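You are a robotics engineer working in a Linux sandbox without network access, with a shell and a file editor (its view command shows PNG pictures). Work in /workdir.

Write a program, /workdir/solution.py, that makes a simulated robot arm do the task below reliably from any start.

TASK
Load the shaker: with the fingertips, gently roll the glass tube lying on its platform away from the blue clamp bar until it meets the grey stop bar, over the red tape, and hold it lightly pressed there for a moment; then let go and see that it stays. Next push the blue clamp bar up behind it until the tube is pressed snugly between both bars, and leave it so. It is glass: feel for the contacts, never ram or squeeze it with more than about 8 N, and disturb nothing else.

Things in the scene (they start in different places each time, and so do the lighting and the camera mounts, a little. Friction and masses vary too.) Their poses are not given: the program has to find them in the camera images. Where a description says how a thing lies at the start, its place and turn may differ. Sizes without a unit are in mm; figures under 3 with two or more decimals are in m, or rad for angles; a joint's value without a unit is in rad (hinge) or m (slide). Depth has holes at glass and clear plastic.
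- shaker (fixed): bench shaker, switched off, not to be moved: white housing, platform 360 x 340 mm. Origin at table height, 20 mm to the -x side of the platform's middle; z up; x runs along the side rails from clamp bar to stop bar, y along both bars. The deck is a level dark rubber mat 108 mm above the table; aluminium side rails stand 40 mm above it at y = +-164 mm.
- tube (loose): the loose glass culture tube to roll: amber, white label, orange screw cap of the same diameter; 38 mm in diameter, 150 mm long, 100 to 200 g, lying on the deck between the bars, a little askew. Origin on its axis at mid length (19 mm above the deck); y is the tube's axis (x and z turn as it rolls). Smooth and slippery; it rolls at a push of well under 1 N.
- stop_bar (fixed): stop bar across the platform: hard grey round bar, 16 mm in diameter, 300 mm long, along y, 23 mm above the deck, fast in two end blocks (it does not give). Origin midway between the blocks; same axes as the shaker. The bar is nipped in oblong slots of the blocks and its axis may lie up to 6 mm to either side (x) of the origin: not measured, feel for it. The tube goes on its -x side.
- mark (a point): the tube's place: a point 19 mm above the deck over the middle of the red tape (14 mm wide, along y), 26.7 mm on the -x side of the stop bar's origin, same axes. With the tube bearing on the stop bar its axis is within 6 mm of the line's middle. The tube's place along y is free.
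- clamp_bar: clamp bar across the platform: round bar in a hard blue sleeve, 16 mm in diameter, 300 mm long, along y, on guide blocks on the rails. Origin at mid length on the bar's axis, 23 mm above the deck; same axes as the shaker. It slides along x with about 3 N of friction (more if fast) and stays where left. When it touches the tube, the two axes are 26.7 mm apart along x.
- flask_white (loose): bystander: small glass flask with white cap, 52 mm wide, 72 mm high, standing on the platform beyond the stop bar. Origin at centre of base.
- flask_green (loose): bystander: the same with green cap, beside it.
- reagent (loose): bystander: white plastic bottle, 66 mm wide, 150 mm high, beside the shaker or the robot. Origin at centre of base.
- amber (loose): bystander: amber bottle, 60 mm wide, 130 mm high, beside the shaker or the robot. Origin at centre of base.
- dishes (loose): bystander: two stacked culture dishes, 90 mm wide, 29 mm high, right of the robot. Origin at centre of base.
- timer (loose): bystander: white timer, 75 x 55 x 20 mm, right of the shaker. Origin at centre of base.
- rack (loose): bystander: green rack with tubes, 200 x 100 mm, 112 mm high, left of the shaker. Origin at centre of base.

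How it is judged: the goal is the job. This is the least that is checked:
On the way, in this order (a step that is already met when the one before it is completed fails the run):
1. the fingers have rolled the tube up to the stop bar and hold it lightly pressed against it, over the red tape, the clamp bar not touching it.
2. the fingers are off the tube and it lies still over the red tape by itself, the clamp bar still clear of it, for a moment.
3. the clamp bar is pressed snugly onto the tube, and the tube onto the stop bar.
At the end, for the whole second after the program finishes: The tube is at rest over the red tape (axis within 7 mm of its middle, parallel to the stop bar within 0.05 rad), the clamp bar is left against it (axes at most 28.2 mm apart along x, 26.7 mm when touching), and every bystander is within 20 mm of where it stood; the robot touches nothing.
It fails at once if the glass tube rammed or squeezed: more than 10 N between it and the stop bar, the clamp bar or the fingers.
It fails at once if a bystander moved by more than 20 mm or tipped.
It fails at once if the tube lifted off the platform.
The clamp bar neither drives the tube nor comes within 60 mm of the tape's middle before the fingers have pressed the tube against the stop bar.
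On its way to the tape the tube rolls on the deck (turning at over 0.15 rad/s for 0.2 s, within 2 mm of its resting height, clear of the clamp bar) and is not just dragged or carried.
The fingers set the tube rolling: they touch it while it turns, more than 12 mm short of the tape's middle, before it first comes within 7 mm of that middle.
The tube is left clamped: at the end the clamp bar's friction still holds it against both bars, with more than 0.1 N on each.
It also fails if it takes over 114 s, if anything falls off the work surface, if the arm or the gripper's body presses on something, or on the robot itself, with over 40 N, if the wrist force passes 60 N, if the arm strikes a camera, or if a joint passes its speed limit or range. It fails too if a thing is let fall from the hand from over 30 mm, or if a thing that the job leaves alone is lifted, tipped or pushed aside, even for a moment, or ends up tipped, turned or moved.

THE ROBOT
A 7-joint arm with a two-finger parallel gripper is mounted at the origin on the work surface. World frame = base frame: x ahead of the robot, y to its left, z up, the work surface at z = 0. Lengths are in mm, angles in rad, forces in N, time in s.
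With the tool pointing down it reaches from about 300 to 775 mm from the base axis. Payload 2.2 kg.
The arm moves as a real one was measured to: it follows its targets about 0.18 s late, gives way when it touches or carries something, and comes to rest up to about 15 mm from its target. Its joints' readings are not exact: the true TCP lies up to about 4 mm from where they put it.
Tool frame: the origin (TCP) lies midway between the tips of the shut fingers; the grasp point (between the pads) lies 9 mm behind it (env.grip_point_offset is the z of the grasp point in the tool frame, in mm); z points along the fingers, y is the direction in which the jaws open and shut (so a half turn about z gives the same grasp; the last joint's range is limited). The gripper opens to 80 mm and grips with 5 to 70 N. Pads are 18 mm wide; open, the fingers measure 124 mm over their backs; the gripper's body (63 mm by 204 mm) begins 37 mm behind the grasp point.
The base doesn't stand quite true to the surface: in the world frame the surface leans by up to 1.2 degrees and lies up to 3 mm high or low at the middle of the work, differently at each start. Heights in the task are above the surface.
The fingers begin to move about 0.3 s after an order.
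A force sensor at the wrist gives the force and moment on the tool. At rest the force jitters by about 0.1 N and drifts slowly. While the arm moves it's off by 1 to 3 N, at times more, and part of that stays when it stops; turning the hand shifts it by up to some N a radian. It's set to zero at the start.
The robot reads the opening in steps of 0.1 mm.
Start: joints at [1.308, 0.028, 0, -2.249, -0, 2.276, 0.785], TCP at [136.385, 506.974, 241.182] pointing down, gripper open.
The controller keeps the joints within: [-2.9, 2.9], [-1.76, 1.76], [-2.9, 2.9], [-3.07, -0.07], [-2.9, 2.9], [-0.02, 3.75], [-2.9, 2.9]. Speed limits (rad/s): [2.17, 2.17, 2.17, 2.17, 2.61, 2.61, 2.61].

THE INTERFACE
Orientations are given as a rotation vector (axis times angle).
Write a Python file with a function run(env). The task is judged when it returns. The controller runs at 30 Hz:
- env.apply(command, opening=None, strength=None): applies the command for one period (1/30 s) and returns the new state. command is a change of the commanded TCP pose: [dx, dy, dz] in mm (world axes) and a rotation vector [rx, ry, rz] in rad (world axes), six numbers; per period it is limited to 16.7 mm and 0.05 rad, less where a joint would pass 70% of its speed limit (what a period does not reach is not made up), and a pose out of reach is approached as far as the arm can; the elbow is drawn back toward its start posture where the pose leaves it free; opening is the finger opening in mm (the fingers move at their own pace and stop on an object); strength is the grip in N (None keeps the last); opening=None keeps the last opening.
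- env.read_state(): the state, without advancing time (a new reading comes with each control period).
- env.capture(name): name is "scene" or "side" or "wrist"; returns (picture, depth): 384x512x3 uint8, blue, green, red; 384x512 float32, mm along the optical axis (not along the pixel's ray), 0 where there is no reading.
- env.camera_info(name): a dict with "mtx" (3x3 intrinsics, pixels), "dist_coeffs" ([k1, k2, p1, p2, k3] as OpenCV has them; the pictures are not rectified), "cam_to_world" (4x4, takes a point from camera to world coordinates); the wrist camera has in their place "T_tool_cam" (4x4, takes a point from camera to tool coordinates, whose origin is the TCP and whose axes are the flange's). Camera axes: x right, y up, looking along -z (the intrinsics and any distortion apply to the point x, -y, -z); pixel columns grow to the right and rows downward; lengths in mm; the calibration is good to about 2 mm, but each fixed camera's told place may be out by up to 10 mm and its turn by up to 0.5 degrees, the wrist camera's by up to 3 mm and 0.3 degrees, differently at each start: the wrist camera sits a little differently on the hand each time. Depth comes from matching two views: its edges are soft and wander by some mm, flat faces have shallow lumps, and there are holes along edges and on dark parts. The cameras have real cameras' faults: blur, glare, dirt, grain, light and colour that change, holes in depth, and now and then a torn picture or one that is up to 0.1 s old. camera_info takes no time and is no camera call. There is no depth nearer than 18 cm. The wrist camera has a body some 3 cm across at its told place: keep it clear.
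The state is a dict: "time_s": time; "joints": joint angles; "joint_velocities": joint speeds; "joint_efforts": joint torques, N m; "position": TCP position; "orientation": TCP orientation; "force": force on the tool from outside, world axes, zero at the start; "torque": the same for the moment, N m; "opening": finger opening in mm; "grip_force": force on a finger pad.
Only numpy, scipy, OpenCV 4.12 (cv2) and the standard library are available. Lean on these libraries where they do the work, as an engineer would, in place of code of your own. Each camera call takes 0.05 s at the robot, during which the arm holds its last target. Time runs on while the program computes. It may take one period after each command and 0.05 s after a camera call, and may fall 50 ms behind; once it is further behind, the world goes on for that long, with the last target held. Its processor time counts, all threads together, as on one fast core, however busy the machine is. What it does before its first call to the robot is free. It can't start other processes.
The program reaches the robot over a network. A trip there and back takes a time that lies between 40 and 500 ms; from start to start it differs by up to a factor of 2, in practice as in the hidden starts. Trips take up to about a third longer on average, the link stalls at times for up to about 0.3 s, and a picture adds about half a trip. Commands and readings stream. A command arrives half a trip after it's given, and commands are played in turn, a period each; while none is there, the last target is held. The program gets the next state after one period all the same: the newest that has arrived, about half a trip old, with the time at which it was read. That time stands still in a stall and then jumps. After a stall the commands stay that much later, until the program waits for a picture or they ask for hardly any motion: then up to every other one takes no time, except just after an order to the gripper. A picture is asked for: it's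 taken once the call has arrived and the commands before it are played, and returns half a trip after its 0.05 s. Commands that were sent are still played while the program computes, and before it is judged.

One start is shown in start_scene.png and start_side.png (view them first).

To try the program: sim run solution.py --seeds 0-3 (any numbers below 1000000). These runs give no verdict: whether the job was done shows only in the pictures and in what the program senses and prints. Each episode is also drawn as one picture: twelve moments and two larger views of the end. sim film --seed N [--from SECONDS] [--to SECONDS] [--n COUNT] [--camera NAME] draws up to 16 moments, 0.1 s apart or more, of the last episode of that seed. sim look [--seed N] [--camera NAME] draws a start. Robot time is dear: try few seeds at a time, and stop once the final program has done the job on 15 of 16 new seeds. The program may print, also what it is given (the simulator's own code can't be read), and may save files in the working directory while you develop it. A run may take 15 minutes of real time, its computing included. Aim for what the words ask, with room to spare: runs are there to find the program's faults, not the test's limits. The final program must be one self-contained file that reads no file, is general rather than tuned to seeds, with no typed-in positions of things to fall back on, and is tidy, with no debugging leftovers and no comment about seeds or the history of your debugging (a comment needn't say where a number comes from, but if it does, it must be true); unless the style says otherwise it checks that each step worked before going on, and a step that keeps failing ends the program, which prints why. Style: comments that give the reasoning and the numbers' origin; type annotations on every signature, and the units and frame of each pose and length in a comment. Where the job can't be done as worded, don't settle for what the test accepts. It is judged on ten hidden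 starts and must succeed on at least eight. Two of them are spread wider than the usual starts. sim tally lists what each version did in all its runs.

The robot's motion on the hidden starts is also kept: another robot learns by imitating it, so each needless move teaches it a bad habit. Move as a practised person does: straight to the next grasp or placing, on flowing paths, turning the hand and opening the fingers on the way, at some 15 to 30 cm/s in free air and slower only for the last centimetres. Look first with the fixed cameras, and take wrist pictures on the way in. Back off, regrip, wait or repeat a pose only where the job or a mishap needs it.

View /workdir/start_scene.png

View /workdir/start_side.png

```bash
cd /workdir; ls -la; sim --help; sim run --help; sim look --help; sim film --help; python3 -V; nproc
```

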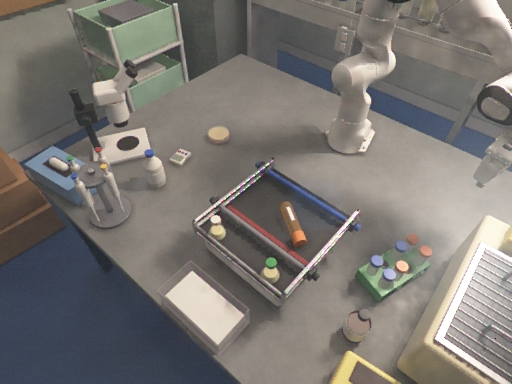

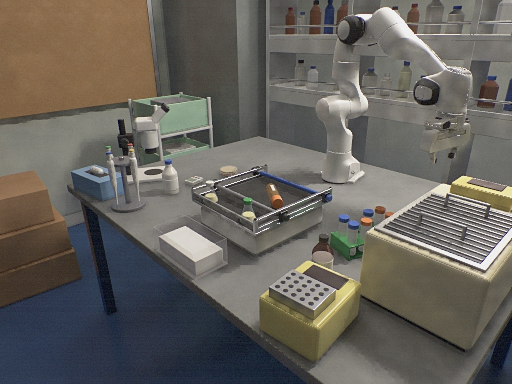

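```text
total 620
drwxr-xr-x  3 agent agent   4096 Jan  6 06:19 .
drwxr-xr-x 23 root  root    4096 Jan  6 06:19 ..
drwxr-xr-x  2 agent agent   4096 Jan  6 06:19 pics
-rw-r--r--  1 agent agent 286543 Jan  1  1970 start_scene.png
-rw-r--r--  1 agent agent 334385 Jan  1  1970 start_side.png
usage: sim [-h] {run,look,film,tally} ...

positional arguments:
  {run,look,film,tally}

options:
  -h, --help            show this help message and exit
usage: sim run [-h] [--seeds SEEDS] [--film] program

positional arguments:
  program

options:
  -h, --help     show this help message and exit
  --seeds SEEDS
  --film
usage: sim look [-h] [--seed SEED] [--camera CAMERA]

options:
  -h, --help       show this help message and exit
  --seed SEED
  --camera CAMERA
usage: sim film [-h] [--seed SEED] [--from START] [--to STOP] [--n N]
                [--camera CAMERA]

options:
  -h, --help       show this help message and exit
  --seed SEED
  --from START
  --to STOP
  --n N
  --camera CAMERA
Python 3.13.15
4
```

```bash
cd /workdir; mkdir -p data; cat > grab.py <<'E'
import numpy as np, pickle, time
def run(env):
    d={}
    d['s']=env.read_state()
    for n in ('scene','side','wrist'):
        d[n]=env.capture(n); d[n+'_info']=env.camera_info(n)
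        print(n, env.read_state()['time_s'])
    d['scene2']=env.capture('scene')
    print(d['s'], d['scene_info'], d['side_info'], d['wrist_info'], env.grip_point_offset)
    pickle.dump(d,open('/workdir/data/g_%d.pkl'%int(time.time()*1000),'wb'))
E
sim run grab.py --seeds 0-5; ls data pics
```

```text
seed 0: ran (2.55 s)
  peaks (forces smoothed over 0.04 s; joint_speed as a share of its limit): {'wrist_N': 0.03, 'joint_speed': 0.0}
  printed:
    scene 0.225
    side 0.5417
    wrist 0.8583
    {'time_s': 0.0, 'joints': array([ 1.30789750e+00,  3.22116912e-02,  1.04925109e-04, -2.24850646e+00,
           -2.82207100e-07,  2.27643805e+00,  7.85404834e-01]), 'joint_velocities': array([-1.19291539e-03, -9.67981642e-04, -1.09925372e-03,  6.43375170e-04,
            8.54657076e-04,  2.32719265e-03,  8.99772300e-05]), 'joint_efforts': array([-1.05007398e-01, -3.00469716e+01, -6.43363420e-02,  2.11946842e+01,
            4.70790871e-01,  2.39408141e+00,  1.68560897e-02]), 'position': array([136.30536385, 506.68339315, 238.89208749]), 'orientation': array([ 2.49128286,  1.90964591, -0.00533447]), 'force': array([0., 0., 0.]), 'torque': array([-0.00242657, -0.0015696 , -0.00364995]), 'grip_force': 0.0, 'opening': 80.46499999999999} {'mtx': array([[345.69066667,   0.        , 259.22266667],
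           [  0.        , 345.25333333, 191.72933333],
           [  0.        ,   0.        ,   1.        ]]), 'dist_coeffs': array([-0.0562 ,  0.06441,  0.0006 ,  0.00081, -0.02084]), 'cam_to_world': array([[-5.91318476e-01, -6.24744356e-01,  5.09938183e-01,
             1.07487037e+03],
           [ 8.06189471e-01, -4.73652471e-01,  3.54558704e-01,
             3.93878732e+02],
           [ 2.00249311e-02,  6.20763906e-01,  7.83741779e-01,
             9.88663083e+02],
           [ 0.00000000e+00,  0.00000000e+00,  0.00000000e+00,
             1.00000000e+00]])} {'mtx': array([[370.96533333,   0.        , 257.036     ],
           [  0.        , 371.09866667, 191.57466667],
           [  0.        ,   0.        ,   1.        ]]), 'dist_coeffs': array([ 8.700e-03, -5.664e-02, -3.500e-04,  8.000e-05,  3.764e-02]), 'cam_to_world': array([[-7.41919093e-01, -2.34825253e-01,  6.28023216e-01,
             1.41655264e+03],
           [ 6.69812521e-01, -3.01657670e-01,  6.78493800e-01,
             9.47177646e+02],
           [ 3.01205418e-02,  9.24045318e-01,  3.81094480e-01,
             6.49914300e+02],
           [ 0.00000000e+00,  0.00000000e+00,  0.00000000e+00,
             1.00000000e+00]])} {'mtx': array([[343.328     ,   0.        , 255.5       ],
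           [  0.        , 344.26666667, 191.5       ],
           [  0.        ,   0.        ,   1.        ]]), 'dist_coeffs': array([-0.05157,  0.06   ,  0.     ,  0.     ,  0.     ]), 'T_tool_cam': array([[ 8.87108571e-04,  9.48954282e-01,  3.15412402e-01,
             6.88073907e+01],
           [ 9.99999472e-01, -6.78150205e-04, -7.72241550e-04,
             1.64031398e+01],
           [-5.18924941e-04,  3.15412920e-01, -9.48954383e-01,
            -9.14851323e+01],
           [ 0.00000000e+00,  0.00000000e+00,  0.00000000e+00,
             1.00000000e+00]])} -8.8
seed 1: ran (3.12 s)
  peaks (forces smoothed over 0.04 s; joint_speed as a share of its limit): {'wrist_N': 0.06, 'joint_speed': 0.0}
  printed:
    scene 0.3167
    side 0.7667
    wrist 1.225
    {'time_s': 0.0, 'joints': array([ 1.30790320e+00,  3.22141024e-02,  1.00725155e-04, -2.24850847e+00,
            9.04788110e-07,  2.27645614e+00,  7.85398626e-01]), 'joint_velocities': array([-0.00100561, -0.00011784,  0.00124735,  0.00085444,  0.0006088 ,
            0.00072662,  0.00055012]), 'joint_efforts': array([-4.86168895e-01, -2.96786850e+01, -4.29609904e-01,  2.13723077e+01,
            4.90388486e-01,  2.42630401e+00,  1.63977808e-02]), 'position': array([136.3052509 , 506.686452  , 238.89152592]), 'orientation': array([ 2.49128335,  1.90966   , -0.0053182 ]), 'force': array([0., 0., 0.]), 'torque': array([ 0.0036018 , -0.00824076,  0.00243811]), 'grip_force': 0.0, 'opening': 80.46499999999999} {'mtx': array([[345.69066667,   0.        , 259.22266667],
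           [  0.        , 345.25333333, 191.72933333],
           [  0.        ,   0.        ,   1.        ]]), 'dist_coeffs': array([-0.0562 ,  0.06441,  0.0006 ,  0.00081, -0.02084]), 'cam_to_world': array([[-5.62243601e-01, -6.29703977e-01,  5.36055067e-01,
             1.09450712e+03],
           [ 8.26825683e-01, -4.40228345e-01,  3.50083267e-01,
             3.85636819e+02],
           [ 1.55378093e-02,  6.40056174e-01,  7.68170991e-01,
             9.29193826e+02],
           [ 0.00000000e+00,  0.00000000e+00,  0.00000000e+00,
             1.00000000e+00]])} {'mtx': array([[370.96533333,   0.        , 257.036     ],
           [  0.        , 371.09866667, 191.57466667],
           [  0.        ,   0.        ,   1.        ]]), 'dist_coeffs': array([ 8.700e-03, -5.664e-02, -3.500e-04,  8.000e-05,  3.764e-02]), 'cam_to_world': array([[-7.28011756e-01, -2.60008456e-01,  6.34345714e-01,
             1.42666874e+03],
           [ 6.85494138e-01, -2.62808567e-01,  6.78991490e-01,
             9.68975334e+02],
           [-9.83204106e-03,  9.29154056e-01,  3.69561999e-01,
             6.35348537e+02],
           [ 0.00000000e+00,  0.00000000e+00,  0.00000000e+00,
             1.00000000e+00]])} {'mtx': array([[343.328     ,   0.        , 255.5       ],
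           [  0.        , 344.26666667, 191.5       ],
           [  0.        ,   0.        ,   1.        ]]), 'dist_coeffs': array([-0.05157,  0.06   ,  0.     ,  0.     ,  0.     ]), 'T_tool_cam': array([[ 8.87108571e-04,  9.48954282e-01,  3.15412402e-01,
             6.88075957e+01],
           [ 9.99999472e-01, -6.78150205e-04, -7.72241550e-04,
             1.64012210e+01],
           [-5.18924941e-04,  3.15412920e-01, -9.48954383e-01,
            -9.14852487e+01],
           [ 0.00000000e+00,  0.00000000e+00,  0.00000000e+00,
             1.00000000e+00]])} -8.8
seed 2: ran (2.88 s)
  peaks (forces smoothed over 0.04 s; joint_speed as a share of its limit): {'wrist_N': 0.03, 'joint_speed': 0.0}
  printed:
    scene 0.2667
    side 0.675
    wrist 1.075
    {'time_s': 0.0, 'joints': array([ 1.30790454e+00,  3.22143761e-02,  1.02284147e-04, -2.24850735e+00,
           -2.69651501e-06,  2.27644780e+00,  7.85400835e-01]), 'joint_velocities': array([ 0.00068555,  0.00048613,  0.00076506, -0.00075412,  0.00053543,
            0.00075312,  0.00017285]), 'joint_efforts': array([-1.28055394e-02, -3.01261291e+01,  1.47262884e-02,  2.11554874e+01,
            4.71121165e-01,  2.38809923e+00,  5.86103710e-03]), 'position': array([136.30379723, 506.68539587, 238.89114391]), 'orientation': array([ 2.49127514,  1.90965969, -0.00532494]), 'force': array([0., 0., 0.]), 'torque': array([ 0.0009071 ,  0.00473241, -0.00257745]), 'grip_force': 0.0, 'opening': 80.46499999999999} {'mtx': array([[345.69066667,   0.        , 259.22266667],
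           [  0.        , 345.25333333, 191.72933333],
           [  0.        ,   0.        ,   1.        ]]), 'dist_coeffs': array([-0.0562 ,  0.06441,  0.0006 ,  0.00081, -0.02084]), 'cam_to_world': array([[-5.86465920e-01, -6.32410065e-01,  5.06078289e-01,
             1.08913789e+03],
           [ 8.09968481e-01, -4.55610486e-01,  3.69283285e-01,
             4.00819431e+02],
           [-2.96389059e-03,  6.26479525e-01,  7.79432242e-01,
             9.70692811e+02],
           [ 0.00000000e+00,  0.00000000e+00,  0.00000000e+00,
             1.00000000e+00]])} {'mtx': array([[370.96533333,   0.        , 257.036     ],
           [  0.        , 371.09866667, 191.57466667],
           [  0.        ,   0.        ,   1.        ]]), 'dist_coeffs': array([ 8.700e-03, -5.664e-02, -3.500e-04,  8.000e-05,  3.764e-02]), 'cam_to_world': array([[-7.53618297e-01, -2.63524244e-01,  6.02174755e-01,
             1.41099752e+03],
           [ 6.57193941e-01, -3.19464622e-01,  6.82670110e-01,
             9.65198127e+02],
           [ 1.24734058e-02,  9.10218286e-01,  4.13940921e-01,
             6.90431548e+02],
           [ 0.00000000e+00,  0.00000000e+00,  0.00000000e+00,
             1.00000000e+00]])} {'mtx': array([[343.328     ,   0.        , 255.5       ],
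           [  0.        , 344.26666667, 191.5       ],
           [  0.        ,   0.        ,   1.        ]]), 'dist_coeffs': array([-0.05157,  0.06   ,  0.     ,  0.     ,  0.     ]), 'T_tool_cam': array([[ 8.87108571e-04,  9.48954282e-01,  3.15412402e-01,
             6.88068198e+01],
           [ 9.99999472e-01, -6.78150205e-04, -7.72241550e-04,
             1.63949464e+01],
           [-5.18924941e-04,  3.15412920e-01, -9.48954383e-01,
            -9.14835169e+01],
           [ 0.00000000e+00,  0.00000000e+00,  0.00000000e+00,
             1.00000000e+00]])} -8.8
seed 3: ran (2.78 s)
  peaks (forces smoothed over 0.04 s; joint_speed as a share of its limit): {'wrist_N': 0.06, 'joint_speed': 0.0}
  printed:
    scene 0.2583
    side 0.6333
    wrist 1.0
    {'time_s': 0.0, 'joints': array([ 1.30790662e+00,  3.22154022e-02,  9.93873665e-05, -2.24850540e+00,
            4.94382782e-06,  2.27644437e+00,  7.85401734e-01]), 'joint_velocities': array([ 5.86702047e-05,  3.52147008e-04, -2.06709214e-04, -3.60718164e-04,
            1.63713043e-04, -1.14185672e-03,  1.48989089e-04]), 'joint_efforts': array([ 5.17889731e-01, -3.00392401e+01,  5.26267780e-01,  2.11812253e+01,
            4.66656740e-01,  2.39894653e+00,  1.86240508e-02]), 'position': array([136.3033943 , 506.68544384, 238.89114614]), 'orientation': array([ 2.49128389,  1.90965319, -0.00533353]), 'force': array([0., 0., 0.]), 'torque': array([-0.00239716, -0.00333248, -0.00509594]), 'grip_force': 0.0, 'opening': 80.46499999999999} {'mtx': array([[345.69066667,   0.        , 259.22266667],
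           [  0.        , 345.25333333, 191.72933333],
           [  0.        ,   0.        ,   1.        ]]), 'dist_coeffs': array([-0.0562 ,  0.06441,  0.0006 ,  0.00081, -0.02084]), 'cam_to_world': array([[-5.82635560e-01, -6.45208818e-01,  4.94207836e-01,
             1.07380111e+03],
           [ 8.12613438e-01, -4.52018046e-01,  3.67884609e-01,
             3.94114299e+02],
           [-1.39715333e-02,  6.15942584e-01,  7.87667144e-01,
             9.76437938e+02],
           [ 0.00000000e+00,  0.00000000e+00,  0.00000000e+00,
             1.00000000e+00]])} {'mtx': array([[370.96533333,   0.        , 257.036     ],
           [  0.        , 371.09866667, 191.57466667],
           [  0.        ,   0.        ,   1.        ]]), 'dist_coeffs': array([ 8.700e-03, -5.664e-02, -3.500e-04,  8.000e-05,  3.764e-02]), 'cam_to_world': array([[-7.46533244e-01, -2.55937021e-01,  6.14153366e-01,
             1.38289049e+03],
           [ 6.65294395e-01, -2.75413503e-01,  6.93924182e-01,
             9.78305954e+02],
           [-8.45475841e-03,  9.26630263e-01,  3.75878801e-01,
             6.60339653e+02],
           [ 0.00000000e+00,  0.00000000e+00,  0.00000000e+00,
             1.00000000e+00]])} {'mtx': array([[343.328     ,   0.        , 255.5       ],
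           [  0.        , 344.26666667, 191.5       ],
           [  0.        ,   0.        ,   1.        ]]), 'dist_coeffs': array([-0.05157,  0.06   ,  0.     ,  0.     ,  0.     ]), 'T_tool_cam': array([[ 8.87108571e-04,  9.48954282e-01,  3.15412402e-01,
             6.88077717e+01],
           [ 9.99999472e-01, -6.78150205e-04, -7.72241550e-04,
             1.64005260e+01],
           [-5.18924941e-04,  3.15412920e-01, -9.48954383e-01,
            -9.14854435e+01],
           [ 0.00000000e+00,  0.00000000e+00,  0.00000000e+00,
             1.00000000e+00]])} -8.8
seed 4: ran (2.63 s)
  peaks (forces smoothed over 0.04 s; joint_speed as a share of its limit): {'wrist_N': 0.05, 'joint_speed': 0.0}
  printed:
    scene 0.2417
    side 0.575
    wrist 0.9083
    {'time_s': 0.0, 'joints': array([ 1.30790132e+00,  3.22145521e-02,  1.01584084e-04, -2.24850299e+00,
            1.35789972e-06,  2.27645451e+00,  7.85395014e-01]), 'joint_velocities': array([-3.38909910e-04, -3.14321705e-04, -6.59287238e-04,  4.81423579e-04,
            2.42577483e-04,  4.22584371e-04,  2.24410247e-05]), 'joint_efforts': array([-3.29515031e-01, -2.96740686e+01, -2.93079285e-01,  2.13745461e+01,
            4.77957717e-01,  2.43824179e+00,  2.86060960e-03]), 'position': array([136.3061945 , 506.68809752, 238.89351908]), 'orientation': array([ 2.49128305,  1.90966431, -0.00531433]), 'force': array([0., 0., 0.]), 'torque': array([ 0.00946529, -0.00679837,  0.01016464]), 'grip_force': 0.0, 'opening': 80.46499999999999} {'mtx': array([[345.69066667,   0.        , 259.22266667],
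           [  0.        , 345.25333333, 191.72933333],
           [  0.        ,   0.        ,   1.        ]]), 'dist_coeffs': array([-0.0562 ,  0.06441,  0.0006 ,  0.00081, -0.02084]), 'cam_to_world': array([[-5.66123154e-01, -6.22056935e-01,  5.40878678e-01,
             1.10156293e+03],
           [ 8.24320674e-01, -4.27241980e-01,  3.71429290e-01,
             4.26980916e+02],
           [ 3.59116517e-05,  6.56132197e-01,  7.54645969e-01,
             9.62531197e+02],
           [ 0.00000000e+00,  0.00000000e+00,  0.00000000e+00,
             1.00000000e+00]])} {'mtx': array([[370.96533333,   0.        , 257.036     ],
           [  0.        , 371.09866667, 191.57466667],
           [  0.        ,   0.        ,   1.        ]]), 'dist_coeffs': array([ 8.700e-03, -5.664e-02, -3.500e-04,  8.000e-05,  3.764e-02]), 'cam_to_world': array([[-7.23712899e-01, -2.45374978e-01,  6.45004466e-01,
             1.43923692e+03],
           [ 6.89909595e-01, -2.79276866e-01,  6.67854163e-01,
             9.42085437e+02],
           [ 1.62601252e-02,  9.28329442e-01,  3.71402822e-01,
             6.55084919e+02],
           [ 0.00000000e+00,  0.00000000e+00,  0.00000000e+00,
             1.00000000e+00]])} {'mtx': array([[343.328     ,   0.        , 255.5       ],
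           [  0.        , 344.26666667, 191.5       ],
           [  0.        ,   0.        ,   1.        ]]), 'dist_coeffs': array([-0.05157,  0.06   ,  0.     ,  0.     ,  0.     ]), 'T_tool_cam': array([[ 8.87108571e-04,  9.48954282e-01,  3.15412402e-01,
             6.88076513e+01],
           [ 9.99999472e-01, -6.78150205e-04, -7.72241550e-04,
             1.64025904e+01],
           [-5.18924941e-04,  3.15412920e-01, -9.48954383e-01,
            -9.14854654e+01],
           [ 0.00000000e+00,  0.00000000e+00,  0.00000000e+00,
             1.00000000e+00]])} -8.8
seed 5: ran (3.33 s)
  peaks (forces smoothed over 0.04 s; joint_speed as a share of its limit): {'wrist_N': 0.04, 'joint_speed': 0.0}
  printed:
    scene 0.35
    side 0.8667
    wrist 1.375
    {'time_s': 0.0, 'joints': array([ 1.30790195e+00,  3.22103399e-02,  1.00977101e-04, -2.24851338e+00,
            2.06938794e-06,  2.27643909e+00,  7.85394209e-01]), 'joint_velocities': array([-0.00056943, -0.00083582,  0.00021122,  0.00027087,  0.00036659,
           -0.00151239, -0.00066127]), 'joint_efforts': array([-1.38164246e-01, -3.01840136e+01, -1.04059973e-01,  2.11177497e+01,
            4.64893132e-01,  2.38195789e+00,  2.12414078e-02]), 'position': array([136.30423416, 506.68114776, 238.88989744]), 'orientation': array([ 2.49127257,  1.90965699, -0.00534171]), 'force': array([0., 0., 0.]), 'torque': array([-0.00079993,  0.00214115,  0.00343228]), 'grip_force': 0.0, 'opening': 80.46499999999999} {'mtx': array([[345.69066667,   0.        , 259.22266667],
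           [  0.        , 345.25333333, 191.72933333],
           [  0.        ,   0.        ,   1.        ]]), 'dist_coeffs': array([-0.0562 ,  0.06441,  0.0006 ,  0.00081, -0.02084]), 'cam_to_world': array([[-6.10922415e-01, -6.08198860e-01,  5.06821418e-01,
             1.08311794e+03],
           [ 7.91179734e-01, -4.92016418e-01,  3.63255384e-01,
             3.78535304e+02],
           [ 2.84329486e-02,  6.22907691e-01,  7.81778470e-01,
             9.71594379e+02],
           [ 0.00000000e+00,  0.00000000e+00,  0.00000000e+00,
             1.00000000e+00]])} {'mtx': array([[370.96533333,   0.        , 257.036     ],
           [  0.        , 371.09866667, 191.57466667],
           [  0.        ,   0.        ,   1.        ]]), 'dist_coeffs': array([ 8.700e-03, -5.664e-02, -3.500e-04,  8.000e-05,  3.764e-02]), 'cam_to_world': array([[-7.36442885e-01, -2.69273045e-01,  6.20599633e-01,
             1.39708656e+03],
           [ 6.76422304e-01, -2.79220730e-01,  6.81534042e-01,
             9.53102347e+02],
           [-1.02344644e-02,  9.21698330e-01,  3.87772414e-01,
             6.74908137e+02],
           [ 0.00000000e+00,  0.00000000e+00,  0.00000000e+00,
             1.00000000e+00]])} {'mtx': array([[343.328     ,   0.        , 255.5       ],
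           [  0.        , 344.26666667, 191.5       ],
           [  0.        ,   0.        ,   1.        ]]), 'dist_coeffs': array([-0.05157,  0.06   ,  0.     ,  0.     ,  0.     ]), 'T_tool_cam': array([[ 8.87108571e-04,  9.48954282e-01,  3.15412402e-01,
             6.88067989e+01],
           [ 9.99999472e-01, -6.78150205e-04, -7.72241550e-04,
             1.63960168e+01],
           [-5.18924941e-04,  3.15412920e-01, -9.48954383e-01,
            -9.14835809e+01],
           [ 0.00000000e+00,  0.00000000e+00,  0.00000000e+00,
             1.00000000e+00]])} -8.8
6 run
data:
g_1799216421688.pkl
g_1799216421763.pkl
g_1799216421894.pkl
g_1799216422354.pkl
g_1799216426641.pkl
g_1799216426696.pkl

pics:
```

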